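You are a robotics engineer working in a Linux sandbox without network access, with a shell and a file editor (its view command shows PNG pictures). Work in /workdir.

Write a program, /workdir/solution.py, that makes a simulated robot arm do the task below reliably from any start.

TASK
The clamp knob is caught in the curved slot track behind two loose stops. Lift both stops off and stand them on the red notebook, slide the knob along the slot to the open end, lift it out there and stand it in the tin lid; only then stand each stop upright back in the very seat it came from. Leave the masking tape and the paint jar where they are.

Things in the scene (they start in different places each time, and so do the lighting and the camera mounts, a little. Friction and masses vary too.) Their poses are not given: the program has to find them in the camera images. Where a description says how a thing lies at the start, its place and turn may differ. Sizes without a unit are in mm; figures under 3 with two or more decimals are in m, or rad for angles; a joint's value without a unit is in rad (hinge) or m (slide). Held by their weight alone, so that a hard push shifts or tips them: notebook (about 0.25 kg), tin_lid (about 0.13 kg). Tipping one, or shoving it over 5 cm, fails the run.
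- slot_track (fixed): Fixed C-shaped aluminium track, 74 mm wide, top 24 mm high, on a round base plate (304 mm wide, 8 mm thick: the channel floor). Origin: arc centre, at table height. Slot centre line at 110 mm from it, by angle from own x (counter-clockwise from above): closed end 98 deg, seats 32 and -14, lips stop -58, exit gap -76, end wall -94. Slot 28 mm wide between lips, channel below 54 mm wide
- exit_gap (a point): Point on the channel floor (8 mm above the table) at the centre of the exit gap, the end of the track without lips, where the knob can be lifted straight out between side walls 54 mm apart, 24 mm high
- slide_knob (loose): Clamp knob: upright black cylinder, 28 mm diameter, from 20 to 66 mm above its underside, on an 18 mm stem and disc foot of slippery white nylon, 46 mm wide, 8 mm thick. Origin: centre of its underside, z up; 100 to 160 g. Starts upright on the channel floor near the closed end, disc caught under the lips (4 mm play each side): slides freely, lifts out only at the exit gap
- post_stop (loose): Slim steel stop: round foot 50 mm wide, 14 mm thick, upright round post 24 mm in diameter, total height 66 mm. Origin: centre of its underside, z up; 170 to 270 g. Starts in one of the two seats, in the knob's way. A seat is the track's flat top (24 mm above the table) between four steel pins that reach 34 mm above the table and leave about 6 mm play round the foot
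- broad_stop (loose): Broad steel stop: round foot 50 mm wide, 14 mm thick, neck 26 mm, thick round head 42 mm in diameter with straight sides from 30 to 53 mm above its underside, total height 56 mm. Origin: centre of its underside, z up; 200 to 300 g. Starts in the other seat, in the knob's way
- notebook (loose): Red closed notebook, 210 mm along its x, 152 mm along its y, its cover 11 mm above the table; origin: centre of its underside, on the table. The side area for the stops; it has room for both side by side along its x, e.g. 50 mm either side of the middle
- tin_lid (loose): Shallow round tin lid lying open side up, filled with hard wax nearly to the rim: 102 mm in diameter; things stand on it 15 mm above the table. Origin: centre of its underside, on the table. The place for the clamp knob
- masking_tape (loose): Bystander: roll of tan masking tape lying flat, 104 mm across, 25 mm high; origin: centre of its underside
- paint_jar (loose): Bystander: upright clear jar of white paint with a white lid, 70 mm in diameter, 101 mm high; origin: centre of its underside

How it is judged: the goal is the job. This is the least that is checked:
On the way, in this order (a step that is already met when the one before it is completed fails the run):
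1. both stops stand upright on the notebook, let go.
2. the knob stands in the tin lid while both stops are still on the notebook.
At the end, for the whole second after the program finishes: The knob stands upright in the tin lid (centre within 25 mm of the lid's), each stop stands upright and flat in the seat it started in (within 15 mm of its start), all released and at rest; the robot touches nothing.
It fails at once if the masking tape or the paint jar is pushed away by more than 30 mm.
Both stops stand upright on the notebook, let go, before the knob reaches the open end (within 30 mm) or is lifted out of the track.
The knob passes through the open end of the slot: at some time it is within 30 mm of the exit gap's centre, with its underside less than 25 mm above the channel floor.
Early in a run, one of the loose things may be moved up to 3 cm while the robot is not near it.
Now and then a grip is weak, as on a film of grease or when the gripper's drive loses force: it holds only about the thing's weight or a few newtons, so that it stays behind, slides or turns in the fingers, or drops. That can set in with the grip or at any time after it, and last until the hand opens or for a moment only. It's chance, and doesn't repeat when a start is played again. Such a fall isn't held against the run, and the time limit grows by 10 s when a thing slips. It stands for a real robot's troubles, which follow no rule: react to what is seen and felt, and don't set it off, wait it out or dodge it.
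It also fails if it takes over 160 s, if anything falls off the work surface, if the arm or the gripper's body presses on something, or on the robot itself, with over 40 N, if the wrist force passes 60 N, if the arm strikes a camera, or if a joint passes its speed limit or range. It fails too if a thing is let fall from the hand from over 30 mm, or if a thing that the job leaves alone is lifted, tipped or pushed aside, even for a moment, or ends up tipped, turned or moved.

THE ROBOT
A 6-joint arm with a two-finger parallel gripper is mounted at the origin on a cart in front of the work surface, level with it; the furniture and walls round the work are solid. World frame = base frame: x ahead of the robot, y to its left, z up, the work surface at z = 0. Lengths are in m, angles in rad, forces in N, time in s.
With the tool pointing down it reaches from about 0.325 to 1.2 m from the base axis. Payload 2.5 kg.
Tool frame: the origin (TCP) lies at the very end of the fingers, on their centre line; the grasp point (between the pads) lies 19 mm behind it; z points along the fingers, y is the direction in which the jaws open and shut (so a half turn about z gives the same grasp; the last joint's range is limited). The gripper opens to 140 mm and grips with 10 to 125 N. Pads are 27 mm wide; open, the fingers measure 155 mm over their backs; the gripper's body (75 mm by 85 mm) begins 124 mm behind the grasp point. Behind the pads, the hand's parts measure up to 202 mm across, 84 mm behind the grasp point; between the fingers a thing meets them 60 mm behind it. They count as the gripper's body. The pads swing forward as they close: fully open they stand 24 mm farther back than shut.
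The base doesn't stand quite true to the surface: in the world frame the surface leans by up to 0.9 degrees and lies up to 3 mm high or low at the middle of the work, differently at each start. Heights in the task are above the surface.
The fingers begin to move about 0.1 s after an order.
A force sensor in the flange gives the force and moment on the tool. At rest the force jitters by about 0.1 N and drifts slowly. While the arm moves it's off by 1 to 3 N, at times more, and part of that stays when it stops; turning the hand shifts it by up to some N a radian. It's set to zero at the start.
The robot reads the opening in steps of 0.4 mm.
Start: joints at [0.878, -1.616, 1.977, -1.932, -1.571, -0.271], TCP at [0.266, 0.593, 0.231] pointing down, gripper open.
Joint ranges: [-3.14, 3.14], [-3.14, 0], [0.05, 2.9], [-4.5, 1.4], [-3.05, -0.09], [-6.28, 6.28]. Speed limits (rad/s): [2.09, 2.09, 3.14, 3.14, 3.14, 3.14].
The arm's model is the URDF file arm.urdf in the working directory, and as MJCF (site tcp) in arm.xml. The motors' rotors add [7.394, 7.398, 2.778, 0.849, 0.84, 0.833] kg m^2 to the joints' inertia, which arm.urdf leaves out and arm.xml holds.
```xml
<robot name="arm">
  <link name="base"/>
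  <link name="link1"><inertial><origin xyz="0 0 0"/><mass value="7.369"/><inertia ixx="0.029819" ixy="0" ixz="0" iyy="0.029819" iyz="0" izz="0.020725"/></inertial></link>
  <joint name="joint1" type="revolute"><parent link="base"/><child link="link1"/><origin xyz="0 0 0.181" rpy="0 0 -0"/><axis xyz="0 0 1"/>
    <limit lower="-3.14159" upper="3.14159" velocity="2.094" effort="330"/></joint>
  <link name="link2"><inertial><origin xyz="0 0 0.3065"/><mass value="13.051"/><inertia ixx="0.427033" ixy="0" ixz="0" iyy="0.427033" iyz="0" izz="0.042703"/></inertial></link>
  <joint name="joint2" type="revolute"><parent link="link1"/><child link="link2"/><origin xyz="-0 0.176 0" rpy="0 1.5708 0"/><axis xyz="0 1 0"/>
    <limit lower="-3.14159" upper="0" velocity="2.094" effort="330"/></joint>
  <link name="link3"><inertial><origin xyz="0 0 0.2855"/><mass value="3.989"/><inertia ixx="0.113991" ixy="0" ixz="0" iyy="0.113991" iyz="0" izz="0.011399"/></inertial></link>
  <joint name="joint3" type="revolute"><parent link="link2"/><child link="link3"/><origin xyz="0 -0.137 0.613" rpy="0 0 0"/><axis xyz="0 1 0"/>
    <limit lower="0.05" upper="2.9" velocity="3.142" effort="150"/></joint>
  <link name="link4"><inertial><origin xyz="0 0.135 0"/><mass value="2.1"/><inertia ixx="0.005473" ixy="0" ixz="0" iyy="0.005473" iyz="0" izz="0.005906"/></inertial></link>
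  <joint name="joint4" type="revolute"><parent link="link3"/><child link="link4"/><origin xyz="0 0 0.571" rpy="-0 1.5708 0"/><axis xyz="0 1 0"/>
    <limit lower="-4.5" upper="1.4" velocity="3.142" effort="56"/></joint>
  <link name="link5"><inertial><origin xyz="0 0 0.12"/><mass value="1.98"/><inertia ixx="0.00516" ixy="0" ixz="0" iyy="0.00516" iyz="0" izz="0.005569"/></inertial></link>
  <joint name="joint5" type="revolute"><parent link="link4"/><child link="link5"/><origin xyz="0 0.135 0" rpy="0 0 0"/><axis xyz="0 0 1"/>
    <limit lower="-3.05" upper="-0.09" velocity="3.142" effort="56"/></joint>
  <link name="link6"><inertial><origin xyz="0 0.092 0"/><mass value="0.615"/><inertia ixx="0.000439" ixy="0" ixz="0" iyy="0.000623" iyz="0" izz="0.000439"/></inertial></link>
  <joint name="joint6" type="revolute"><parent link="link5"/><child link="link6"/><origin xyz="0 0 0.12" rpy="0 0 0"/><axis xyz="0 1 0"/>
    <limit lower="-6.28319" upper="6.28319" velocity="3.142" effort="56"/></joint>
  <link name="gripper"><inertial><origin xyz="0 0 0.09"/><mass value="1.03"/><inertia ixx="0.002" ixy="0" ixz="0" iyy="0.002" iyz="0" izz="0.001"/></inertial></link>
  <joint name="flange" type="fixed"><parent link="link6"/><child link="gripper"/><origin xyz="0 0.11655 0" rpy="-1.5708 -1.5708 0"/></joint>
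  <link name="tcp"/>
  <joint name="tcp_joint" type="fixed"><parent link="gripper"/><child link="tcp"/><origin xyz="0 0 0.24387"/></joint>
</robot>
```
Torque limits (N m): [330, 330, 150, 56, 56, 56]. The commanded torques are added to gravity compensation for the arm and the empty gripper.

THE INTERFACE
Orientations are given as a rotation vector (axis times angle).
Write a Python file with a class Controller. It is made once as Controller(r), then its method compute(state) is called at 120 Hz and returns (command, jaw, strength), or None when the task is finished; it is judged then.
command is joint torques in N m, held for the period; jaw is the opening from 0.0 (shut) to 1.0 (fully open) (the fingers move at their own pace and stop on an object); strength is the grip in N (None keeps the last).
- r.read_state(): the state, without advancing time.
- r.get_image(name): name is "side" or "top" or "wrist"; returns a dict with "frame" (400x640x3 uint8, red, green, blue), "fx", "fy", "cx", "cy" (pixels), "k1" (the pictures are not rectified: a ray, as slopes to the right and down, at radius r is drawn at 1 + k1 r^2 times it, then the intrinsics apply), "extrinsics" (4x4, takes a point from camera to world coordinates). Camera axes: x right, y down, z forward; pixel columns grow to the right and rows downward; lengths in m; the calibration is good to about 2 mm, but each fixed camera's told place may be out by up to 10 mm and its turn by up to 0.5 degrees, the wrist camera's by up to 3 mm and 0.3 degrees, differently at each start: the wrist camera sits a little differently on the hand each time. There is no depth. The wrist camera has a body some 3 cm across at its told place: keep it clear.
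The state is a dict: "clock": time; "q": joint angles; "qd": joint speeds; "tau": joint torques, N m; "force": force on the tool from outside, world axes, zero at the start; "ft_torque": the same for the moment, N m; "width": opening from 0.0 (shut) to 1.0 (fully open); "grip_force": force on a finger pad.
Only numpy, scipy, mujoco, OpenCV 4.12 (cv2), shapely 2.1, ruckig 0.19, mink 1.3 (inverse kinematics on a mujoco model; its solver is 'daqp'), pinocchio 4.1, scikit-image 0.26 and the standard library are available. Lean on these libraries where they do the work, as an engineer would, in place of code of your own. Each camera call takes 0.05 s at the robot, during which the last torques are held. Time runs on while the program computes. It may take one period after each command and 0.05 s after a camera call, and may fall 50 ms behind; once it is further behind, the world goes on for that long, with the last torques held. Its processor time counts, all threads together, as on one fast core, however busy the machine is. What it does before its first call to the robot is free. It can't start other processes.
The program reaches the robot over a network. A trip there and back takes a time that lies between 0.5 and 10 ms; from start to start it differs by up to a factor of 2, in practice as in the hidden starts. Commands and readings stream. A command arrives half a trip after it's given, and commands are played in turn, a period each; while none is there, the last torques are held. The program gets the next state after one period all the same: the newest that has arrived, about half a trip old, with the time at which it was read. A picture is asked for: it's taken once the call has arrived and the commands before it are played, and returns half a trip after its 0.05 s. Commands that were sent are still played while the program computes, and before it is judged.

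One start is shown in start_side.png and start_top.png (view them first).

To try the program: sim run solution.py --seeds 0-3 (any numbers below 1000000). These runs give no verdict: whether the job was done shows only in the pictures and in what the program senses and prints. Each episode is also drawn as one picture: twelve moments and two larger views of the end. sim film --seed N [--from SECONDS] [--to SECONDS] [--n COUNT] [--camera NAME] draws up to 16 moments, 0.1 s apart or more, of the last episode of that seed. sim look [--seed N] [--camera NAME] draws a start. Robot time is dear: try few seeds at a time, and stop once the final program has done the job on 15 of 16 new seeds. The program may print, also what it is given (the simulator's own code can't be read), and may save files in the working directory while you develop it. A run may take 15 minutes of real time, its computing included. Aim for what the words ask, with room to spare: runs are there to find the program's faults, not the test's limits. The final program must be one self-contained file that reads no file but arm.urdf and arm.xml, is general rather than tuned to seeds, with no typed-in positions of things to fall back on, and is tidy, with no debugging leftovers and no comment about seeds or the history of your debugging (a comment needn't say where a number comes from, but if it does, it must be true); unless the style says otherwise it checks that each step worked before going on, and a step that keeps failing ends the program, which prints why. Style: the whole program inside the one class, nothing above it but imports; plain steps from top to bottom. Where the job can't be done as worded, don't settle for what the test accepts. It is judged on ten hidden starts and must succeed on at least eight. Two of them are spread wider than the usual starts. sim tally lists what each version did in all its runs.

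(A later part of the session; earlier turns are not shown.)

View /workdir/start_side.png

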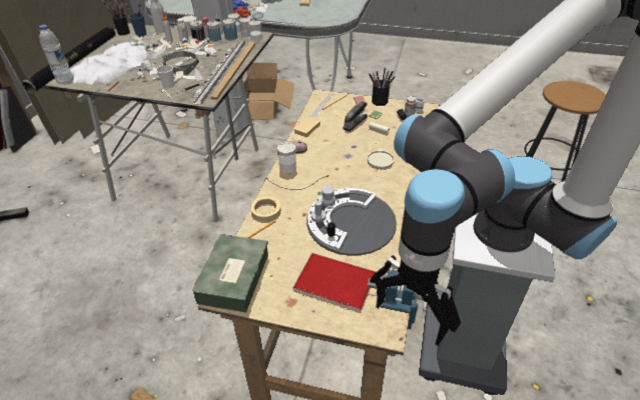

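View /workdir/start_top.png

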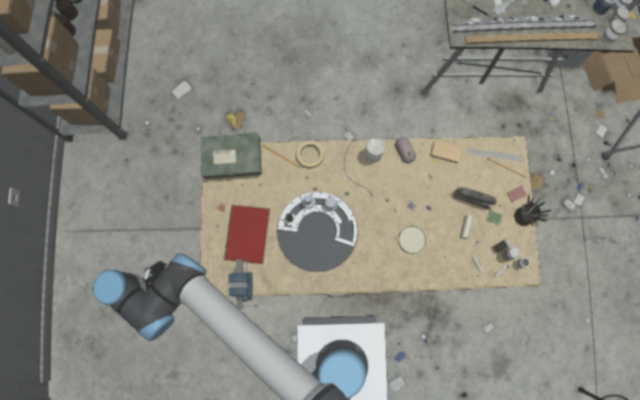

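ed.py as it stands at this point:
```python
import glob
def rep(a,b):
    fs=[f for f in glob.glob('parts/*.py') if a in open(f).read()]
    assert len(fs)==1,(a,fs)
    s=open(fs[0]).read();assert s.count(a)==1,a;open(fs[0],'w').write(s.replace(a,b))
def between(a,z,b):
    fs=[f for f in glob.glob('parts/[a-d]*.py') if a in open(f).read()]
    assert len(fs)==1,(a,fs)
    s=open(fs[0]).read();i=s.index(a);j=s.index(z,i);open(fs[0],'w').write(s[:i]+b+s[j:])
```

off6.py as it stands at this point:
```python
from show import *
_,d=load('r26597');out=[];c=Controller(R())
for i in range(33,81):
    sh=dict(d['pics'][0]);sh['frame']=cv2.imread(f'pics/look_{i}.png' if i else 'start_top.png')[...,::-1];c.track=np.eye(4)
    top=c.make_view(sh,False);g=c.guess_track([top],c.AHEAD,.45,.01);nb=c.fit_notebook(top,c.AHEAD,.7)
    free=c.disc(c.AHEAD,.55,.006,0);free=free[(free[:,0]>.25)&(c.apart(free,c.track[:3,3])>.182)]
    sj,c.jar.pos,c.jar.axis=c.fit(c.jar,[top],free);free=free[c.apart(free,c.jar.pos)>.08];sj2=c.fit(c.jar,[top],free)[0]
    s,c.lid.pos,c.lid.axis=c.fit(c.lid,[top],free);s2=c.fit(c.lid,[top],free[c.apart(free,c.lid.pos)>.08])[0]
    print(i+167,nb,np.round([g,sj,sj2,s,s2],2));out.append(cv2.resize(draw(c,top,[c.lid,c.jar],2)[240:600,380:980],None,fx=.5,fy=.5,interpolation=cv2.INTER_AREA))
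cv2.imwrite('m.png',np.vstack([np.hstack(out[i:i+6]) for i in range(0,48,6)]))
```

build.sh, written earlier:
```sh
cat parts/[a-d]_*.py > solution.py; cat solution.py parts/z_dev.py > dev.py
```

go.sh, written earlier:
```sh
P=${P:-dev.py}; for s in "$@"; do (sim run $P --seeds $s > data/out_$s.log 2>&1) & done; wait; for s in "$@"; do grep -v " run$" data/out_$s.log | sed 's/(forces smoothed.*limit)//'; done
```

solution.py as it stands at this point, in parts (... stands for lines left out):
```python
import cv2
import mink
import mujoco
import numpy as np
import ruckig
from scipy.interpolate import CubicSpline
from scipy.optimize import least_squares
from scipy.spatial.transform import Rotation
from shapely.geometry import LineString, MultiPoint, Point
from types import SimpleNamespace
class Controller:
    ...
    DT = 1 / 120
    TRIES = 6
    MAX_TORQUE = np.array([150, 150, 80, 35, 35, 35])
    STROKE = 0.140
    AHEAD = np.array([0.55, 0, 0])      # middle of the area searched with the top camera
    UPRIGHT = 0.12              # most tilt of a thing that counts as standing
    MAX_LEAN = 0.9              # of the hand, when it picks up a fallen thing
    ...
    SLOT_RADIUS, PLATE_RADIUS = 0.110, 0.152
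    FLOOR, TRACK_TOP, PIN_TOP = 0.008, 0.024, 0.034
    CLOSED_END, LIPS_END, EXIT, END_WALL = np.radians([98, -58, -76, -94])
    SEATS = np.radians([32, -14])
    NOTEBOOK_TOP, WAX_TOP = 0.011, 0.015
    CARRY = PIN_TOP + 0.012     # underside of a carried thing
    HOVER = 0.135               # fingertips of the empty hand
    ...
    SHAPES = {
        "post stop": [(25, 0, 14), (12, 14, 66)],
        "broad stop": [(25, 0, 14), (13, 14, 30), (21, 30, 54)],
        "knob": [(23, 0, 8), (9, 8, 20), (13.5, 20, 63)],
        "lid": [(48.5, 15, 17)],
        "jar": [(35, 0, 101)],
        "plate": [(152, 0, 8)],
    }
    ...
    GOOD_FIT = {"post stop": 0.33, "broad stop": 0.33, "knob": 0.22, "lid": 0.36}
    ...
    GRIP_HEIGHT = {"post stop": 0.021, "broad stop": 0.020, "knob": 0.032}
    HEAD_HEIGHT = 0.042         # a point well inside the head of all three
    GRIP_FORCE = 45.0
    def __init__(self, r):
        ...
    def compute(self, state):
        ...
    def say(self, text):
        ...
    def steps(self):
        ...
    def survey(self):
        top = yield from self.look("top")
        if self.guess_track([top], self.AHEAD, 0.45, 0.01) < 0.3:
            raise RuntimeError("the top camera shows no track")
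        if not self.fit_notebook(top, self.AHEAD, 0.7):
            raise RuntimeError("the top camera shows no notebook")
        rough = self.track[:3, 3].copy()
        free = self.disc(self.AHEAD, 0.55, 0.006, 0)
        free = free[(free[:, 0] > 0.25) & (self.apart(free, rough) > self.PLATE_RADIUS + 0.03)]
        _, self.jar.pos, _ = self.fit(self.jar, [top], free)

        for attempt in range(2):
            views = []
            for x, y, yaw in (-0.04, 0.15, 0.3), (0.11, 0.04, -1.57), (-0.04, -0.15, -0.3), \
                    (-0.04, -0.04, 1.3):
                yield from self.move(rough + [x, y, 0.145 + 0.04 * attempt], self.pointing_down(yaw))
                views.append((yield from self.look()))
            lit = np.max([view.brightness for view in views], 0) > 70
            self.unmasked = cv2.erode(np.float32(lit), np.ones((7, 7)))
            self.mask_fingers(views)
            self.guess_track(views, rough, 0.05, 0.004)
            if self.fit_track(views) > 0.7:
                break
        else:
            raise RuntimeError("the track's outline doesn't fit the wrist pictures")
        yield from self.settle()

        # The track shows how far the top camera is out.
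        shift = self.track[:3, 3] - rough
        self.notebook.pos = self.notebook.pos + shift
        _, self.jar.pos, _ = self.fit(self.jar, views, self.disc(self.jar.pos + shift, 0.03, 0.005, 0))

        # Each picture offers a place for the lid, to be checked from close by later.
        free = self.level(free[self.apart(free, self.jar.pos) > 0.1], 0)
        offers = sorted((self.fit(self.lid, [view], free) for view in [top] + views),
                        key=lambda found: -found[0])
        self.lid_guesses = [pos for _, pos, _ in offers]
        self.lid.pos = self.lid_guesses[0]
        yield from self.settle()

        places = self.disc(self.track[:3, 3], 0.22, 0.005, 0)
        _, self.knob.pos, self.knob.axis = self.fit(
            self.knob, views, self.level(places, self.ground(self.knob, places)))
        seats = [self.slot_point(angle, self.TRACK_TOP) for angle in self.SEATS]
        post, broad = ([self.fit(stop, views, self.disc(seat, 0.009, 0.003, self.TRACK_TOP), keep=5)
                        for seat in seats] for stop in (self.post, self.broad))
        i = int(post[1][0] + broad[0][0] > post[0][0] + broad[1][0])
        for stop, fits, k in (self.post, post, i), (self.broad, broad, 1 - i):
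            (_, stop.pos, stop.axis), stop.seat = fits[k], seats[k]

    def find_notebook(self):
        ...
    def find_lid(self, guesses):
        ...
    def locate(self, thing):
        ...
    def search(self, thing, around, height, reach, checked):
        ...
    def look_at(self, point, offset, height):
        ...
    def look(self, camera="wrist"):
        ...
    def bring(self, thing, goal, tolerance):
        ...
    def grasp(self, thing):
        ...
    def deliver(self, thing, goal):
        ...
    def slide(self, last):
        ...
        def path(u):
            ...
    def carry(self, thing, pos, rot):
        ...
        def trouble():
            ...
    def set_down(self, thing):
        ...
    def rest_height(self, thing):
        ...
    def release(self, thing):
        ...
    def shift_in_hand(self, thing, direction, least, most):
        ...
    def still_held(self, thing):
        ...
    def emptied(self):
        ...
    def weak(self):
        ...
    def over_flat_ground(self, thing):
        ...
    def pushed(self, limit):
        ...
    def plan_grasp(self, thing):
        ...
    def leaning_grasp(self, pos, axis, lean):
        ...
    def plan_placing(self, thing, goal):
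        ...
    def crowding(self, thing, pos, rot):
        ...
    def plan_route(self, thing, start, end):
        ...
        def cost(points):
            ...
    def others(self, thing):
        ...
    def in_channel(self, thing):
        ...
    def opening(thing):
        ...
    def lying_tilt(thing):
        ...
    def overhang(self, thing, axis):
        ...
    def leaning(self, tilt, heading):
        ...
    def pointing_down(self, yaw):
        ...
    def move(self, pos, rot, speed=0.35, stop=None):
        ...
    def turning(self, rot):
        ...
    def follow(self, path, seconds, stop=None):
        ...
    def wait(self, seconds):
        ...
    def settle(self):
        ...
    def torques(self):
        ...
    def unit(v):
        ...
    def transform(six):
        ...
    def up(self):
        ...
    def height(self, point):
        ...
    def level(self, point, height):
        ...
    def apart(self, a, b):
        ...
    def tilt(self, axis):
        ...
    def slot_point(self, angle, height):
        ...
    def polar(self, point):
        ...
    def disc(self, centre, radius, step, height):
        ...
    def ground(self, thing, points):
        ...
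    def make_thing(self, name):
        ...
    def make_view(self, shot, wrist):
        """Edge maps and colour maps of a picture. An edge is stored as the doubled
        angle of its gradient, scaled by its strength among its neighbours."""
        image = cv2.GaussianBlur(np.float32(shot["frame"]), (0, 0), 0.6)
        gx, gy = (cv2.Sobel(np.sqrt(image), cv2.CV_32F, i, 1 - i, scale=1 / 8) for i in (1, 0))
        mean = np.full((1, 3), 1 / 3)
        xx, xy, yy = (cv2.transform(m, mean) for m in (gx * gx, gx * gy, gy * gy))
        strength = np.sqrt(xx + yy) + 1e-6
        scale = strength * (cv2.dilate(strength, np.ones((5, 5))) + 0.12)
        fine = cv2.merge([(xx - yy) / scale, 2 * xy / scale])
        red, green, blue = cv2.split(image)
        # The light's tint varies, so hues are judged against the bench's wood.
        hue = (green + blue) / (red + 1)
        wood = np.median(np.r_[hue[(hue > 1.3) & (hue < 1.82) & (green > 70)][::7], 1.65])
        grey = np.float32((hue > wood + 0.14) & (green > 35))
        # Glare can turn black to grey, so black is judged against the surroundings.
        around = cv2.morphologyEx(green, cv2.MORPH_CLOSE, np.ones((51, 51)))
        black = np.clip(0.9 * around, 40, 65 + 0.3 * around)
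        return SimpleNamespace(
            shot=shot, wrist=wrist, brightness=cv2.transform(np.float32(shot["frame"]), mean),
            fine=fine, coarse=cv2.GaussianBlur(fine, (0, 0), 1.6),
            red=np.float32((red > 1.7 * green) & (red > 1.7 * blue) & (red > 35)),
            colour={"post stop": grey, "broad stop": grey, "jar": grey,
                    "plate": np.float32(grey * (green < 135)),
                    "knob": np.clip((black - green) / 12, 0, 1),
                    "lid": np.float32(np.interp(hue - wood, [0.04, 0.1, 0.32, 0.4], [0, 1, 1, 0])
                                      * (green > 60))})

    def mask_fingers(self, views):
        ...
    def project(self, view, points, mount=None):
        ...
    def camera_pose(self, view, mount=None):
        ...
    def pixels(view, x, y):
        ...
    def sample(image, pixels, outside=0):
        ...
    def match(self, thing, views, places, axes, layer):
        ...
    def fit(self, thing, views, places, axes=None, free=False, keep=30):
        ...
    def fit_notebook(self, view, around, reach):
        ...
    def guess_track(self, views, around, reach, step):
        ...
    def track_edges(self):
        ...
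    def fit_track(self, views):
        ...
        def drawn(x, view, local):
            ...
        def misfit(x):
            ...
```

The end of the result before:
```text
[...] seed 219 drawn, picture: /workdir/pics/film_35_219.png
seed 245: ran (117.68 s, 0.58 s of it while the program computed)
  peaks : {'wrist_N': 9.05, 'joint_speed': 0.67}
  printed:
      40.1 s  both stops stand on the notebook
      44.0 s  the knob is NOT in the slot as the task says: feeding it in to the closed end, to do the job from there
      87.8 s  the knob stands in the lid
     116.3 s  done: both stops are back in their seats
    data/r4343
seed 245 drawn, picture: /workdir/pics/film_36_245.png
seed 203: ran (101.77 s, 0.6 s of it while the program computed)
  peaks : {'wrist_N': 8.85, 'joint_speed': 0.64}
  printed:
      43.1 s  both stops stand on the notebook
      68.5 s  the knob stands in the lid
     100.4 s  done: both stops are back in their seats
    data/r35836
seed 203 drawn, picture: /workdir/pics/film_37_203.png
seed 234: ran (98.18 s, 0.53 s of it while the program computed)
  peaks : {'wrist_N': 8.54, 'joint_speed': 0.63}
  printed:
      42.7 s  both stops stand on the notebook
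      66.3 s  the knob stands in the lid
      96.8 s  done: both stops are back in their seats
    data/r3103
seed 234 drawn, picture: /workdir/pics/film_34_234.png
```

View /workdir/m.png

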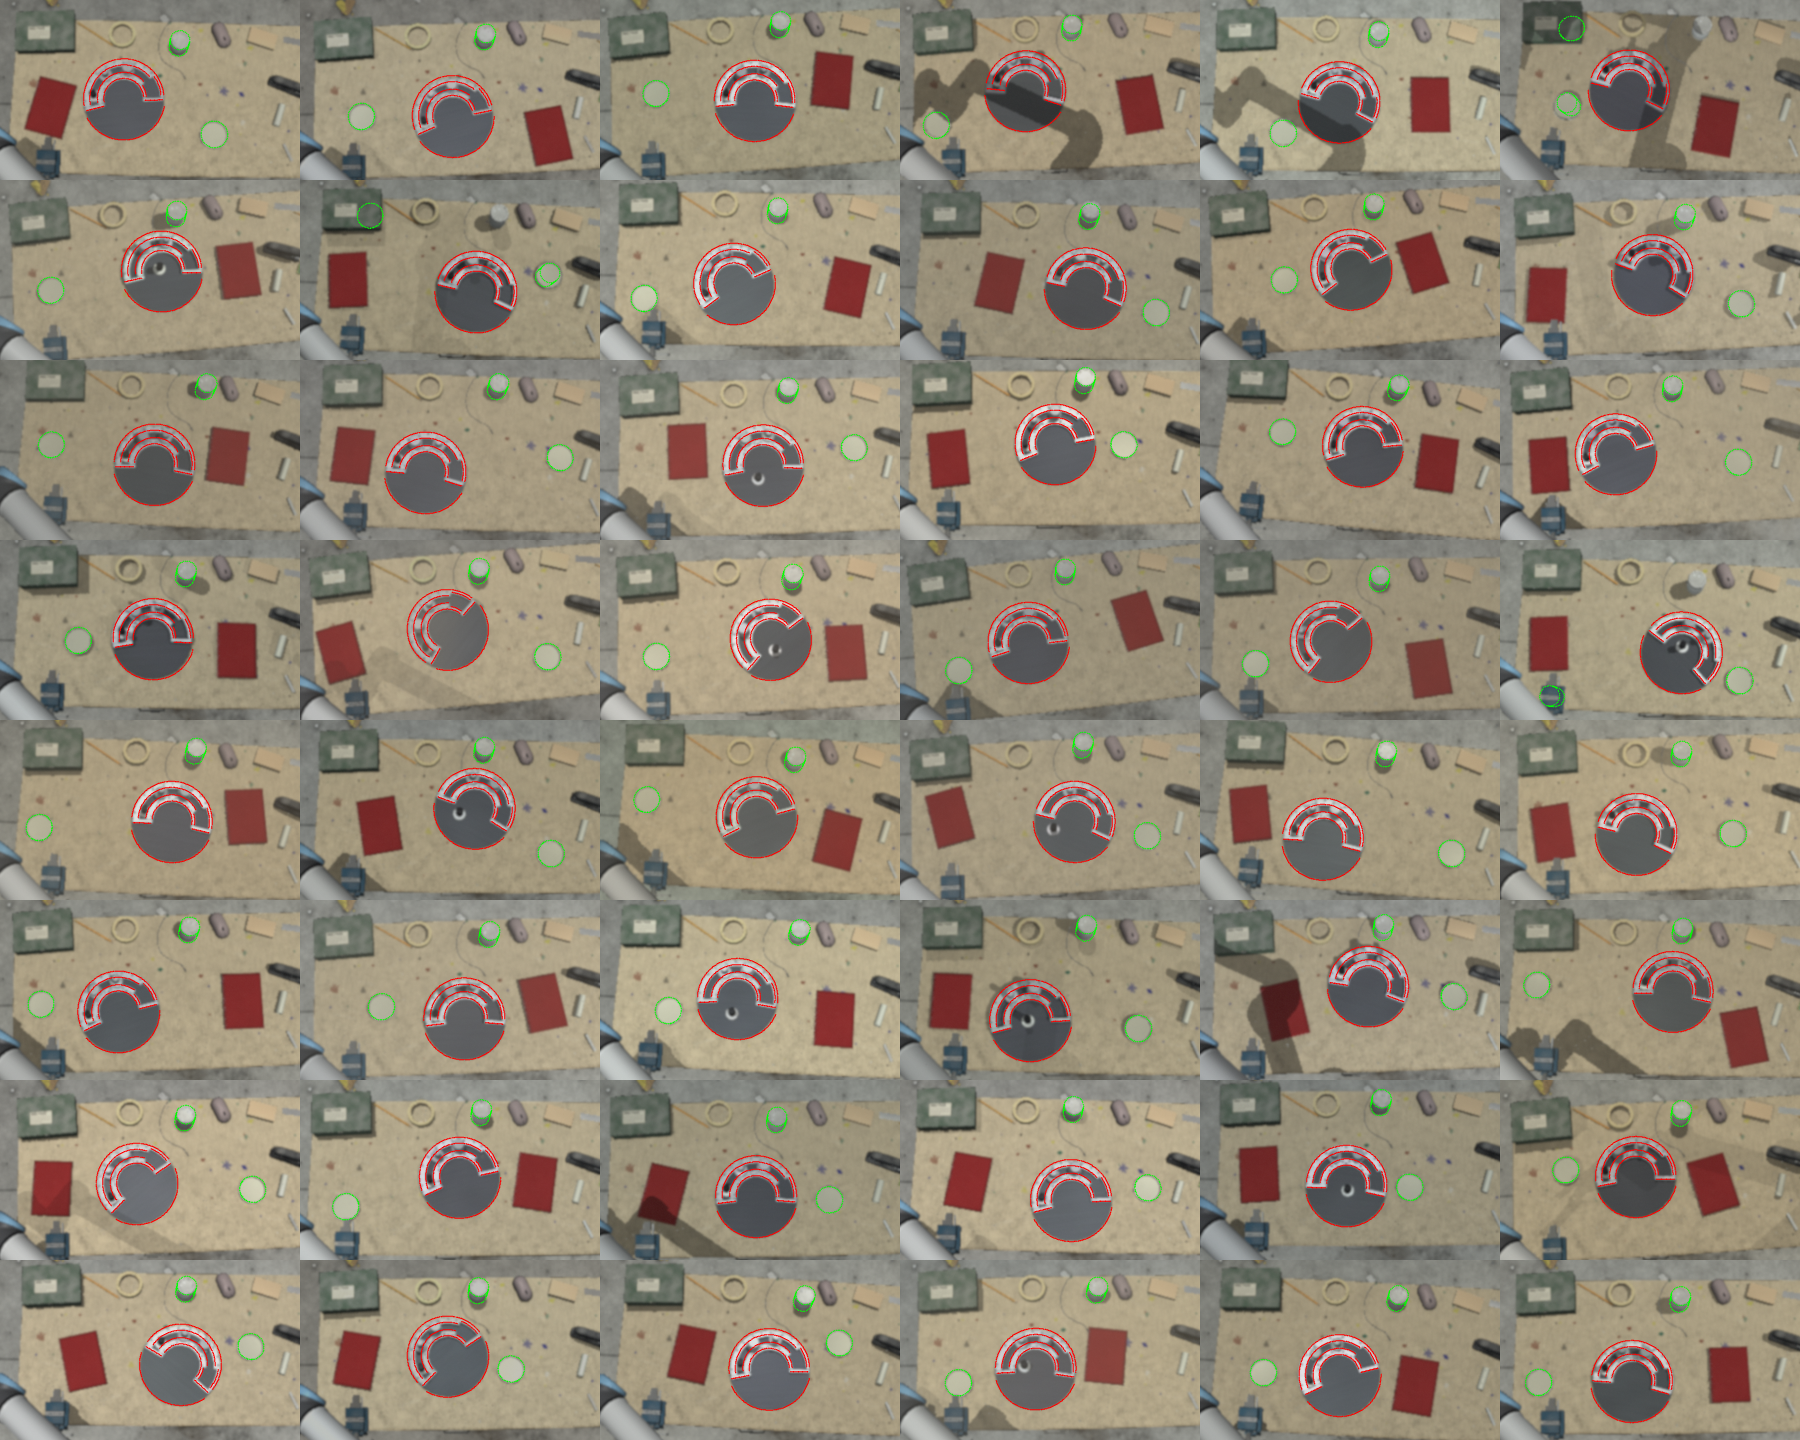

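```bash
cd /workdir; python - <<'E'
from ed import *
between("        free = self.disc(self.AHEAD, 0.55","        for attempt in range(2)","\n")
rep('''        top = yield from self.look("top")
''','''        top = yield from self.look("top")
        side = yield from self.look("side")
''')
between("        # The track shows how far","        places = self.disc(self.track",'''        # Each picture offers a place for the jar; the place that most agree on is taken.
        free = self.disc(self.AHEAD, 0.55, 0.006, 0)
        free = free[(free[:, 0] > 0.25) & (self.polar(free)[0] > self.PLATE_RADIUS + 0.03)]
        offers = [self.fit(self.jar, [view], free) for view in [top, side] + views]
        votes = [score + sum(s for s, other, _ in offers if self.apart(pos, other) < 0.04)
                 for score, pos, _ in offers]
        self.jar.pos = offers[np.argmax(votes)][1]
        yield from self.settle()

        # The offers for the lid are kept, best first, to be checked from close by later.
        free = free[self.apart(free, self.jar.pos) > 0.1]
        offers = sorted((self.fit(self.lid, [view], free) for view in [top] + views),
                        key=lambda found: -found[0])
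        self.lid_guesses = [pos for _, pos, _ in offers]
        self.lid.pos = self.lid_guesses[0]
        yield from self.settle()

        # The knob may be anywhere about the track; the stops share out the two seats.
''')
rep('''            for x, y, yaw in (-0.04, 0.15, 0.3), (0.11, 0.04, -1.57), (-0.04, -0.15, -0.3), \\
                    (-0.04, -0.04, 1.3):
                yield from self.move(rough + [x, y, 0.145 + 0.04 * attempt], self.pointing_down(yaw))''','''            for x, y, yaw in [(-0.04, 0.15, 0.3), (0.11, 0.04, -1.57),
                              (-0.04, -0.15, -0.3), (-0.04, -0.04, 1.3)]:
                yield from self.move(rough + [x, y, height], self.pointing_down(yaw))''')
rep("        for attempt in range(2):\n","        # Wrist pictures from round the track give its exact pose and the table's lean.\n        for height in 0.145, 0.185:\n")
rep('''"plate": np.float32(grey * (green < 135))''','''"plate": np.float32(grey * (green < 160))''')
E
sh build.sh; sh go.sh 205 207 223 211; for f in $(ls -t data/*.txt | head -4); do echo $f; grep -E "fit.*(jar|lid)" $f | cut -c10-70; done; python off6.py | awk '{print $3}' | tr '\n' ' '
```

```bash
cd /workdir; sed -n 1,420p solution.py; awk 'length>100' solution.py; wc solution.py; python -m pyflakes solution.py
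```

```text
seed 205: ran (55.9 s, 0.76 s of it while the program computed)
  peaks : {'wrist_N': 8.28, 'joint_speed': 0.64}
  printed:
      42.3 s  both stops stand on the notebook
      54.5 s  giving up: the tin lid can't be found
    data/r36293
seed 205 drawn, picture: /workdir/pics/film_41_205.png
seed 207: ran (105.47 s, 0.76 s of it while the program computed)
  peaks : {'wrist_N': 8.54, 'joint_speed': 0.66}
  printed:
      46.2 s  both stops stand on the notebook
      70.3 s  the knob stands in the lid
     104.1 s  done: both stops are back in their seats
    data/r35293
seed 207 drawn, picture: /workdir/pics/film_38_207.png
seed 223: ran (130.02 s, 0.74 s of it while the program computed)
  peaks : {'wrist_N': 8.72, 'joint_speed': 0.66}
  printed:
      48.0 s  both stops stand on the notebook
      52.4 s  the knob is NOT in the slot as the task says: feeding it in to the closed end, to do the job from there
      94.0 s  the knob stands in the lid
     128.7 s  done: both stops are back in their seats
    data/r34647
seed 223 drawn, picture: /workdir/pics/film_39_223.png
seed 211: ran (102.97 s, 0.83 s of it while the program computed)
  peaks : {'wrist_N': 7.77, 'joint_speed': 0.65}
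  printed:
      45.2 s  both stops stand on the notebook
      69.4 s  the knob stands in the lid
     101.6 s  done: both stops are back in their seats
    data/r37314
seed 211 drawn, picture: /workdir/pics/film_40_211.png
data/r34647.txt
fit 2 jar [0] 0.41 [ 0.7623 -0.1403 -0.0004] h 0.1 tilt 0
fit 3 jar [1] 0.44 [ 0.7582 -0.1478 -0.0006] h -0.1 tilt 0
fit 4 jar [2] 0.11 [ 0.2712  0.0707 -0.0071] h -0.0 tilt 0
fit 5 jar [3] 0.34 [ 0.7546 -0.153  -0.0006] h -0.1 tilt 0
fit 6 jar [4] 0.32 [ 0.4319 -0.3101 -0.0041] h 0.1 tilt 0
fit 7 jar [5] 0.21 [ 0.2784  0.079  -0.0072] h -0.1 tilt 0
fit 8 lid [0] 0.49 [ 0.3998 -0.3085 -0.0047] h -0.0 tilt 0
fit 9 lid [2] 0.36 [ 0.3951 -0.324  -0.0046] h 0.1 tilt 0
fit 10 lid [3] 0.17 [ 0.8852 -0.1823  0.0013] h 0.1 tilt 0
fit 11 lid [4] 0.50 [ 0.3962 -0.327  -0.0048] h -0.2 tilt 0
fit 12 lid [5] 0.53 [ 0.3941 -0.3234 -0.0046] h 0.2 tilt 0
fit 24 lid [18] 0.61 [ 0.3923 -0.3234 -0.0048] h -0.0 tilt 0
fit 32 lid [31] 0.58 [ 0.3921 -0.3231 -0.0048] h -0.0 tilt 0
data/r35293.txt
fit 2 jar [0] 0.44 [ 0.7696 -0.1603  0.0021] h 0.0 tilt 0
fit 3 jar [1] 0.40 [ 0.7811 -0.1397  0.0019] h -0.0 tilt 0
fit 4 jar [2] 0.11 [0.2377 0.3101 0.0051] h -0.1 tilt 0
fit 5 jar [3] 0.32 [ 0.7777 -0.1574  0.0019] h -0.1 tilt 0
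fit 6 jar [4] 0.42 [ 0.5563 -0.3339  0.0041] h 0.0 tilt 0
fit 7 jar [5] 0.19 [0.2683 0.0789 0.0054] h -0.0 tilt 0
fit 8 lid [0] 0.58 [ 0.5607 -0.3603  0.004 ] h -0.1 tilt 0
fit 9 lid [2] -0.06 [0.3588 0.3977 0.0041] h 0.0 tilt 0
fit 10 lid [3] 0.16 [0.8846 0.0112 0.0009] h 0.0 tilt 0
fit 11 lid [4] 0.55 [ 0.5687 -0.3536  0.0039] h -0.1 tilt 0
fit 12 lid [5] 0.10 [ 0.5606 -0.3379  0.004 ] h -0.0 tilt 0
fit 24 lid [18] 0.60 [ 0.5681 -0.3587  0.004 ] h 0.0 tilt 0
fit 28 lid [24] 0.57 [ 0.5676 -0.3539  0.004 ] h -0.0 tilt 0
data/r37314.txt
fit 2 jar [0] 0.45 [ 0.746  -0.1366 -0.0018] h 0.0 tilt 0
fit 3 jar [1] 0.47 [ 0.743  -0.1293 -0.0018] h -0.1 tilt 0
fit 4 jar [2] 0.11 [0.3822 0.3403 0.0019] h -0.0 tilt 0
fit 5 jar [3] 0.27 [ 0.7542 -0.1334 -0.0019] h -0.1 tilt 0
fit 6 jar [4] 0.24 [ 0.4542 -0.2817 -0.0029] h -0.1 tilt 0
fit 7 jar [5] 0.33 [ 0.7549 -0.1317 -0.0018] h -0.0 tilt 0
fit 8 lid [0] 0.48 [ 0.4139 -0.3321 -0.0032] h -0.0 tilt 0
fit 9 lid [2] 0.28 [ 0.414  -0.3138 -0.0031] h -0.0 tilt 0
fit 10 lid [3] 0.15 [ 0.8836  0.0734 -0.0002] h 0.1 tilt 0
fit 11 lid [4] 0.37 [ 0.4156 -0.3171 -0.003 ] h 0.1 tilt 0
fit 12 lid [5] 0.27 [ 0.8301 -0.1838 -0.0022] h -0.0 tilt 0
fit 24 lid [18] 0.59 [ 0.413  -0.3194 -0.0031] h -0.0 tilt 0
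fit 28 lid [24] 0.58 [ 0.413  -0.3193 -0.0031] h -0.0 tilt 0
data/r36293.txt
fit 2 jar [0] 0.34 [0.474  0.3114 0.0015] h -0.0 tilt 0
fit 3 jar [1] 0.34 [0.3271 0.3772 0.0007] h -0.0 tilt 0
fit 4 jar [2] 0.38 [0.4958 0.3281 0.0018] h -0.0 tilt 0
fit 5 jar [3] 0.09 [0.8841 0.0509 0.0038] h 0.0 tilt 0
fit 6 jar [4] 0.06 [0.484  0.2773 0.0016] h 0.0 tilt 0
fit 7 jar [5] 0.18 [ 0.2783  0.1638 -0.0003] h -0.0 tilt 0
fit 8 lid [0] 0.27 [0.7753 0.3299 0.0038] h 0.0 tilt 0
fit 9 lid [2] 0.16 [0.5595 0.5564 0.0028] h -0.0 tilt 0
fit 10 lid [3] 0.20 [0.887  0.0422 0.0038] h 0.0 tilt 0
fit 11 lid [4] 0.09 [ 0.2336 -0.3518 -0.0019] h 0.2 tilt 0
fit 12 lid [5] 0.12 [ 0.8488 -0.2387  0.0027] h -0.0 tilt 0
fit 24 lid [18] 0.02 [0.7429 0.3211 0.0035] h -0.0 tilt 0
fit 25 lid [19] 0.13 [0.9106 0.1018 0.0041] h -0.1 tilt 0
fit 26 lid [20] 0.21 [0.5606 0.5683 0.0029] h -0.0 tilt 0
fit 27 lid [21] 0.22 [ 0.9003 -0.2642  0.003 ] h -0.0 tilt 0
fit 28 lid [22] 0.21 [ 0.213  -0.3408 -0.0022] h -0.0 tilt 0
[0.57 [0.51 [0.61 [0.57 [0.49 [0.59 [0.59 [0.61 [0.51 [0.61 [0.57 [0.58 [0.55 [0.58 [0.62 [0.65 [0.57 [0.56 [0.59 [0.53 [0.49 [0.52 [0.54 [0.53 [0.56 [0.51 [0.5 [0.6 [0.6 [0.61 [0.62 [0.57 [0.56 [0.65 [0.6 [0.58 [0.51 [0.58 [0.56 [0.54 [0.63 [0.59 [0.49 [0.55 [0.51 [0.56 [0.62 [0.56
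```

```text
import cv2
import mink
import mujoco
import numpy as np
import ruckig
from scipy.interpolate import CubicSpline
from scipy.optimize import least_squares
from scipy.spatial.transform import Rotation
from shapely.geometry import LineString, MultiPoint, Point
from types import SimpleNamespace


class Controller:
    """Frees the clamp knob from the slot track and puts the stops back.

    The job is the generator steps(); each yield is one control period.
    """

    DT = 1 / 120
    TRIES = 6
    MAX_TORQUE = np.array([150, 150, 80, 35, 35, 35])
    STROKE = 0.140
    AHEAD = np.array([0.55, 0, 0])      # middle of the area searched with the top camera
    UPRIGHT = 0.12              # most tilt of a thing that counts as standing
    MAX_LEAN = 0.9              # of the hand, when it picks up a fallen thing

    # The track: heights above the table, and angles about its centre.
    SLOT_RADIUS, PLATE_RADIUS = 0.110, 0.152
    FLOOR, TRACK_TOP, PIN_TOP = 0.008, 0.024, 0.034
    CLOSED_END, LIPS_END, EXIT, END_WALL = np.radians([98, -58, -76, -94])
    SEATS = np.radians([32, -14])

    NOTEBOOK_TOP, WAX_TOP = 0.011, 0.015
    CARRY = PIN_TOP + 0.012     # underside of a carried thing
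    HOVER = 0.135               # fingertips of the empty hand

    # Round things as stacked cylinders (radius, from, to) in mm, less their rounded tops.
    SHAPES = {
        "post stop": [(25, 0, 14), (12, 14, 66)],
        "broad stop": [(25, 0, 14), (13, 14, 30), (21, 30, 54)],
        "knob": [(23, 0, 8), (9, 8, 20), (13.5, 20, 63)],
        "lid": [(48.5, 15, 17)],
        "jar": [(35, 0, 101)],
        "plate": [(152, 0, 8)],
    }
    # Least score of an outline that counts as found. The lips hide much of the knob's foot.
    GOOD_FIT = {"post stop": 0.33, "broad stop": 0.33, "knob": 0.22, "lid": 0.36}
    # Height of the fingertips above the underside of the thing they grip.
    GRIP_HEIGHT = {"post stop": 0.021, "broad stop": 0.020, "knob": 0.032}
    HEAD_HEIGHT = 0.042         # a point well inside the head of all three
    GRIP_FORCE = 45.0

    def __init__(self, r):
        cv2.setNumThreads(1)
        self.robot = r
        self.model = mujoco.MjModel.from_xml_path("arm.xml")
        self.model.opt.gravity[:] = 0       # the robot compensates gravity itself
        self.data = mujoco.MjData(self.model)
        self.arm = mink.Configuration(self.model)
        self.task = mink.FrameTask("tcp", "site", 1.0, 1.0)
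        self.post, self.broad, self.knob, self.lid, self.jar, self.plate = (
            self.make_thing(name) for name in self.SHAPES)
        self.track = np.eye(4)      # the track's pose; its xy plane is the table
        self.mount = np.eye(4)      # correction to the wrist camera's told pose
        self.notebook, self.lid_guesses = None, []
        self.unmasked = None        # wrist pixels that the open fingers leave free

        self.state = r.read_state()
        self.arm.update(self.state["q"])
        tool = self.arm.get_transform_frame_to_world("tcp", "site").as_matrix()
        self.pos, self.rot = tool[:3, 3].copy(), tool[:3, :3].copy()
        self.held_pos = self.held_axis = self.held_width = None     # in the tool frame
        self.targets = [self.arm.q.copy()] * 3
        self.integral, self.steady = np.zeros(6), np.zeros(6)
        self.force = np.zeros(3)
        self.jaw = 1.0
        self.coasting = False
        self.job = self.steps()

    def compute(self, state):
        self.state = state
        self.force += 0.4 * (state["force"] - self.force)
        try:
            next(self.job)
        except StopIteration:
            return None
        except RuntimeError as reason:
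            self.say(f"giving up: {reason}")
            return None
        return self.torques(), self.jaw, self.GRIP_FORCE

    def say(self, text):
        print(f"{self.state['clock']:6.1f} s  {text}")

    # -------------------------------------------------------------- the job

    def steps(self):
        # 1. Find everything.
        yield from self.survey()
        stops = sorted((self.post, self.broad), key=lambda s: self.apart(s.pos, self.notebook.pos))

        # 2. Stand both stops on the notebook, and check them against a fresh look at it.
        for tolerance in 0.010, 0.030:
            yield from self.find_notebook()
            along = np.r_[self.notebook.axes[0], 0] * np.sign(self.notebook.axes[0, 0])
            for stop, side in zip(stops, (-1, 1)):
                spot = self.level(self.notebook.pos + 0.046 * side * along, self.NOTEBOOK_TOP)
                yield from self.bring(stop, spot, tolerance)
        self.say("both stops stand on the notebook")

        # 3. Slide the knob along the slot, lift it out at the gap and stand it in the lid.
        yield from self.find_lid(self.lid_guesses)
        yield from self.locate(self.knob)
        if not self.in_channel(self.knob):
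            self.say("the knob is NOT in the slot as the task says: feeding it in "
                     "to the closed end, to do the job from there")
            yield from self.bring(self.knob, self.slot_point(self.EXIT, self.FLOOR), 0.008)
            yield from self.bring(self.knob, self.slot_point(self.CLOSED_END - 0.35, self.FLOOR),
                                  0.015)
        yield from self.bring(self.knob, self.level(self.lid.pos, self.WAX_TOP), 0.012)
        yield from self.find_lid([self.lid.pos, self.lid.pos + [0, 0.03, 0]])
        yield from self.bring(self.knob, self.level(self.lid.pos, self.WAX_TOP), 0.015)
        self.say("the knob stands in the lid")

        # 4. Stand each stop back in its own seat, then check both again.
        for stop in stops[::-1] + stops:
            yield from self.bring(stop, stop.seat, 0.007)
        self.say("done: both stops are back in their seats")

    # ------------------------------------------------------- finding things

    def survey(self):
        top = yield from self.look("top")
        side = yield from self.look("side")
        if self.guess_track([top], self.AHEAD, 0.45, 0.01) < 0.3:
            raise RuntimeError("the top camera shows no track")
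        if not self.fit_notebook(top, self.AHEAD, 0.7):
            raise RuntimeError("the top camera shows no notebook")
        rough = self.track[:3, 3].copy()

        # Wrist pictures from round the track give its exact pose and the table's lean.
        for height in 0.145, 0.185:
            views = []
            for x, y, yaw in [(-0.04, 0.15, 0.3), (0.11, 0.04, -1.57),
                              (-0.04, -0.15, -0.3), (-0.04, -0.04, 1.3)]:
                yield from self.move(rough + [x, y, height], self.pointing_down(yaw))
                views.append((yield from self.look()))
            lit = np.max([view.brightness for view in views], 0) > 70
            self.unmasked = cv2.erode(np.float32(lit), np.ones((7, 7)))
            self.mask_fingers(views)
            self.guess_track(views, rough, 0.05, 0.004)
            if self.fit_track(views) > 0.7:
                break
        else:
            raise RuntimeError("the track's outline doesn't fit the wrist pictures")
        yield from self.settle()

        # Each picture offers a place for the jar; the place that most agree on is taken.
        free = self.disc(self.AHEAD, 0.55, 0.006, 0)
        free = free[(free[:, 0] > 0.25) & (self.polar(free)[0] > self.PLATE_RADIUS + 0.03)]
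        offers = [self.fit(self.jar, [view], free) for view in [top, side] + views]
        votes = [score + sum(s for s, other, _ in offers if self.apart(pos, other) < 0.04)
                 for score, pos, _ in offers]
        self.jar.pos = offers[np.argmax(votes)][1]
        yield from self.settle()

        # The offers for the lid are kept, best first, to be checked from close by later.
        free = free[self.apart(free, self.jar.pos) > 0.1]
        offers = sorted((self.fit(self.lid, [view], free) for view in [top] + views),
                        key=lambda found: -found[0])
        self.lid_guesses = [pos for _, pos, _ in offers]
        self.lid.pos = self.lid_guesses[0]
        yield from self.settle()

        # The knob may be anywhere about the track; the stops share out the two seats.
        places = self.disc(self.track[:3, 3], 0.22, 0.005, 0)
        _, self.knob.pos, self.knob.axis = self.fit(
            self.knob, views, self.level(places, self.ground(self.knob, places)))
        seats = [self.slot_point(angle, self.TRACK_TOP) for angle in self.SEATS]
        post, broad = ([self.fit(stop, views, self.disc(seat, 0.009, 0.003, self.TRACK_TOP), keep=5)
                        for seat in seats] for stop in (self.post, self.broad))
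        i = int(post[1][0] + broad[0][0] > post[0][0] + broad[1][0])
        for stop, fits, k in (self.post, post, i), (self.broad, broad, 1 - i):
            (_, stop.pos, stop.axis), stop.seat = fits[k], seats[k]

    def find_notebook(self):
        for height in 0.15, 0.2, 0.28:
            view = yield from self.look_at(self.notebook.pos, [0.06, 0], height)
            if self.fit_notebook(view, self.notebook.pos, 0.25):
                return
        raise RuntimeError("the notebook is not where the top camera showed it")

    def find_lid(self, guesses):
        for guess in guesses:
            view = yield from self.look_at(guess, [0.05, 0], self.HOVER)
            places = self.disc(guess, 0.06, 0.003, 0)
            score, pos, _ = self.fit(self.lid, [view], places[self.apart(places, self.jar.pos) > 0.07])
            if score > self.GOOD_FIT["lid"]:
                self.lid.pos = pos
                return
        raise RuntimeError("the tin lid can't be found")

    def locate(self, thing):
        """Updates the thing's pose: by one look if it stands where it should, else by a search."""
        if self.tilt(thing.axis) < self.UPRIGHT:
            _, rot = self.plan_grasp(thing)
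            self.jaw = 0.6
            yield from self.move(self.level(thing.pos, self.HOVER), rot)
            view = yield from self.look()
            places = self.disc(thing.pos, 0.006, 0.002, self.ground(thing, thing.pos[None])[0])
            score, pos, axis = self.fit(thing, [view], places, keep=8)
            if score > self.GOOD_FIT[thing.name] and np.linalg.norm(pos - thing.pos) < 0.004:
                thing.pos, thing.axis = (thing.pos + pos) / 2, axis
                return
        around, checked = thing.pos, []
        for height, reach in (0, 0), (0.2, 0.18), (0.23, 0.24), (0.3, 0.36):
            if reach:
                _, around, _ = yield from self.search(thing, thing.pos, height, reach, checked)
                checked.append(around)
            score, pos, axis = yield from self.search(thing, around, self.HOVER, 0.1, [])
            # A fainter fit will do if the wide and the close search agree on it.
            agreed = reach > 0 and np.linalg.norm(pos - around) < 0.004
            if score > self.GOOD_FIT[thing.name] - 0.05 * agreed:
                thing.pos, thing.axis = pos, axis
                return
        raise RuntimeError(f"the {thing.name} can't be found")

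    def search(self, thing, around, height, reach, checked):
        """Looks from three sides for the thing standing, leaning or lying near a point."""
        self.jaw = 1.0
        views = []
        for offset in [0.05, -0.08], [0.12, 0], [0.05, 0.08]:
            views.append((yield from self.look_at(around, offset, height)))
        self.mask_fingers(views)
        cells = self.disc(around, reach, 0.005, 0)
        for taken in [other.pos for other in self.others(thing)] + checked:
            cells = cells[self.apart(cells, taken) > 0.04]
        cells = self.level(cells, self.ground(thing, cells))
        standing = self.fit(thing, views, cells)

        # Any other pose has the thing's head at a place that shows its colour in all views.
        heads = cells[:, None] + np.multiply.outer([0.014, 0.022, 0.032, 0.042], self.up)
        colour = np.mean([self.sample(view.colour[thing.name], self.project(view, heads), 0.5)
                          for view in views], 0)
        heads = heads[colour >= 0.8 * colour.max()]
        random = np.random.default_rng(0)
        best = self.fit(thing, views, np.tile(standing[1], (6, 1)), free=True)
        for _ in range(int(np.clip(len(heads) / 800, 1, 8))):
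            yield from self.settle()
            tilt, heading = random.uniform([0.15, 0], [2.1, 2 * np.pi], (25000, 2)).T
            axes = self.leaning(np.minimum(tilt, self.lying_tilt(thing)), heading)
            places = random.choice(heads, len(axes)) - self.HEAD_HEIGHT * axes
            best = max(best, self.fit(thing, views, places, axes, free=True, keep=80),
                       key=lambda found: found[0])
        same = self.tilt(best[2]) < self.UPRIGHT and np.linalg.norm(best[1] - standing[1]) < 0.007
        return standing if same or standing[0] > best[0] - 0.02 else best

    def look_at(self, point, offset, height):
        """A wrist picture with the point at an offset (ahead, left) from the fingertips."""
        pos = self.level(point - np.r_[offset, 0], height)
        pos[:2] *= max(1, 0.36 / np.linalg.norm(pos[:2]))
        yield from self.move(pos, self.pointing_down(0))
        return (yield from self.look())

    def look(self, camera="wrist"):
        yield from self.settle()
        return self.make_view(self.robot.get_image(camera), camera == "wrist")

    # ------------------------------------------------------------- handling

    def bring(self, thing, goal, tolerance):
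        """Handles the thing until it is seen standing at the goal."""
        for attempt in range(self.TRIES + 1):
            yield from self.locate(thing)
            if (self.tilt(thing.axis) < self.UPRIGHT and self.apart(thing.pos, goal) < tolerance
                    and abs(self.height(thing.pos) - self.height(goal)) < 0.005):
                return
            if attempt == self.TRIES:
                raise RuntimeError(f"the {thing.name} keeps missing its goal")
            if attempt:
                self.say(f"the {thing.name} is {1000 * self.apart(thing.pos, goal):.0f} mm from "
                         f"its goal and leans {np.degrees(self.tilt(thing.axis)):.0f} deg")
            if (yield from self.grasp(thing)):
                yield from self.deliver(thing, goal)
            yield from self.release(thing)

    def grasp(self, thing):
        pos, rot = self.plan_grasp(thing)
        back = pos - 0.06 * rot[:, 2]
        self.jaw = self.opening(thing) / self.STROKE
        yield from self.move(self.level(back, self.HOVER), rot)
        free = ((yield from self.move(back, rot, 0.15, self.pushed(12)))
                and (yield from self.move(pos, rot, 0.045, self.pushed(7))))
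        thing.blocked = not free
        if not free:
            self.say(f"the fingers met something on their way to the {thing.name}")
            return False
        self.jaw = 0.0
        yield from self.wait(0.5)
        self.held_width = self.state["width"] * self.STROKE
        if abs(self.held_width - 2 * thing.head) > 0.01:
            self.say(f"the fingers missed the {thing.name}")
            return False
        if self.weak():
            self.say(f"the grip on the {thing.name} is weak")
            return False
        # The jaws centre the thing and square it to the pads.
        self.held_pos = (thing.pos - pos) @ rot * [1, 0, 1]
        self.held_axis = self.unit(thing.axis @ rot * [1, 0, 1])
        self.held_pos[0] += yield from self.shift_in_hand(thing, rot[:, 0], -0.004, 0.004)
        return True

    def deliver(self, thing, goal):
        """Takes the gripped thing towards the goal, and sets it down wherever that ends."""
        if thing is self.knob and self.in_channel(thing):
            radius, angle = self.polar(goal)
            stays_in = abs(radius - self.SLOT_RADIUS) < 0.001
            if not (yield from self.slide(angle if stays_in else self.EXIT)) or stays_in:
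                return (yield from self.set_down(thing))

        rise = self.CARRY - self.height(thing.pos) + self.overhang(thing, thing.axis)
        snagged = self.pushed(16)
        if not (yield from self.move(self.pos + max(rise, 0.01) * self.up, self.rot, 0.06,
                                     lambda: snagged() or self.weak())):
            self.say(f"the {thing.name} snagged or the grip gave way on lifting")
        elif (yield from self.still_held(thing)):
            pos, rot = self.plan_placing(thing, goal)
            yield from self.carry(thing, pos, rot)
        yield from self.set_down(thing)

    def slide(self, last):
        """Leads the gripped knob along the slot, just clear of the floor, to an angle."""
        first = self.polar(self.knob.pos)[1]
        rot, offset = self.rot, self.rot @ self.held_pos

        def path(u):
            return self.slot_point(first + u * (last - first), self.FLOOR + 0.001) - offset, rot

        jammed = self.pushed(14)
        done = ((yield from self.move(*path(0), 0.02, jammed))
                and (yield from self.follow(path, abs(last - first) * self.SLOT_RADIUS / 0.06,
                                            lambda: jammed() or self.weak() or self.emptied())))
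        if not done:
            self.say("the knob stuck or slipped in the slot")
        return done

    def carry(self, thing, pos, rot):
        """Carries the thing low, round the other things, to above a pose of the hand."""
        middle = self.held_pos + self.held_axis * thing.length / 2
        start, end = self.pos + self.rot @ middle, pos + rot @ middle
        height = max(self.height(start), self.CARRY + thing.length / 2)
        route = self.plan_route(thing, start, self.level(end, height))
        turn, seconds = self.turning(rot)
        length = np.linalg.norm(np.diff(route(np.linspace(0, 1, 20)), axis=0), axis=1).sum()
        bumped = self.pushed(9)

        def trouble():
            return bumped() or self.emptied() or (self.weak() and self.over_flat_ground(thing))

        if not (yield from self.follow(lambda u: (route(u) - turn(u) @ middle, turn(u)),
                                       max(length / 0.13, seconds), trouble)):
            self.say(f"the {thing.name} slipped or met something on the way")

    def set_down(self, thing):
        """Lowers the hand until the thing is felt to land."""
        if not self.emptied():
            yield from self.wait(0.25)
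            gap = self.height(self.pos + self.rot @ self.held_pos) - self.rest_height(thing)
            weight = self.force[2]
            # A weak grip slides on the thing instead of passing on the touch.
            for drop, speed in (gap - 0.003, 0.03), (0.006 if self.weak() else 0.05, 0.01):
                drop = min(drop, self.height(self.pos) - 0.005)
                if drop > 0 and not (yield from self.move(
                        self.pos - drop * self.up, self.rot, speed,
                        lambda: self.force[2] - weight > 4 or self.emptied())):
                    break
        base, thing.axis = self.pos + self.rot @ self.held_pos, self.rot @ self.held_axis
        thing.pos = self.level(base, self.rest_height(thing))

    def rest_height(self, thing):
        """Height of the held thing's origin once it rests on what is below it."""
        base = self.pos + self.rot @ self.held_pos
        return self.ground(thing, base[None])[0] + self.overhang(thing, self.rot @ self.held_axis)

    def release(self, thing):
        self.jaw = self.opening(thing) / self.STROKE
        yield from self.wait(0.45)
        yield from self.move(self.pos - 0.055 * self.rot[:, 2], self.rot, 0.15)
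        yield from self.move(self.level(self.pos, self.HOVER), self.rot)

    def shift_in_hand(self, thing, direction, least, most):
        """How far along a direction the held thing is seen from where it should be."""
        view = yield from self.look()
        shifts = np.arange(least, most, 0.0005)
        places = self.pos + self.rot @ self.held_pos + np.multiply.outer(shifts, direction)
        axes = np.tile(self.rot @ self.held_axis, (len(shifts), 1))
        scores = sum(self.match(thing, [view], places, axes, layer) for layer in ("coarse", "fine"))
        return shifts[scores.argmax()]

    def still_held(self, thing):
        slip = yield from self.shift_in_hand(thing, -self.up, -0.004, 0.05)
        if slip < 0.010 and not self.emptied():
            return True
        self.say(f"the {thing.name} slipped in the fingers")
        self.held_pos = self.held_pos - slip * self.up @ self.rot
        return False

    def emptied(self):
        return self.state["width"] * self.STROKE < self.held_width - 0.004

    def weak(self):
        return self.state["grip_force"] < self.GRIP_FORCE / 2

    def over_flat_ground(self, thing):
        heights = self.ground(thing, self.disc(self.pos + self.rot @ self.held_pos, 0.04, 0.01, 0))
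        return heights.min() == heights.max()

    def pushed(self, limit):
        """A test that holds once the force on the hand differs from now by the limit."""
        start = self.force.copy()
            score, pos, _ = self.fit(self.lid, [view], places[self.apart(places, self.jar.pos) > 0.07])
                      for bow in np.linspace(-0.12, 0.12, 13) for skew in (u, 1 - u, 0.6)), key=cost)
        return [other for other in (self.post, self.broad, self.knob, self.jar) if other is not thing]
  924  5602 48560 solution.py
```

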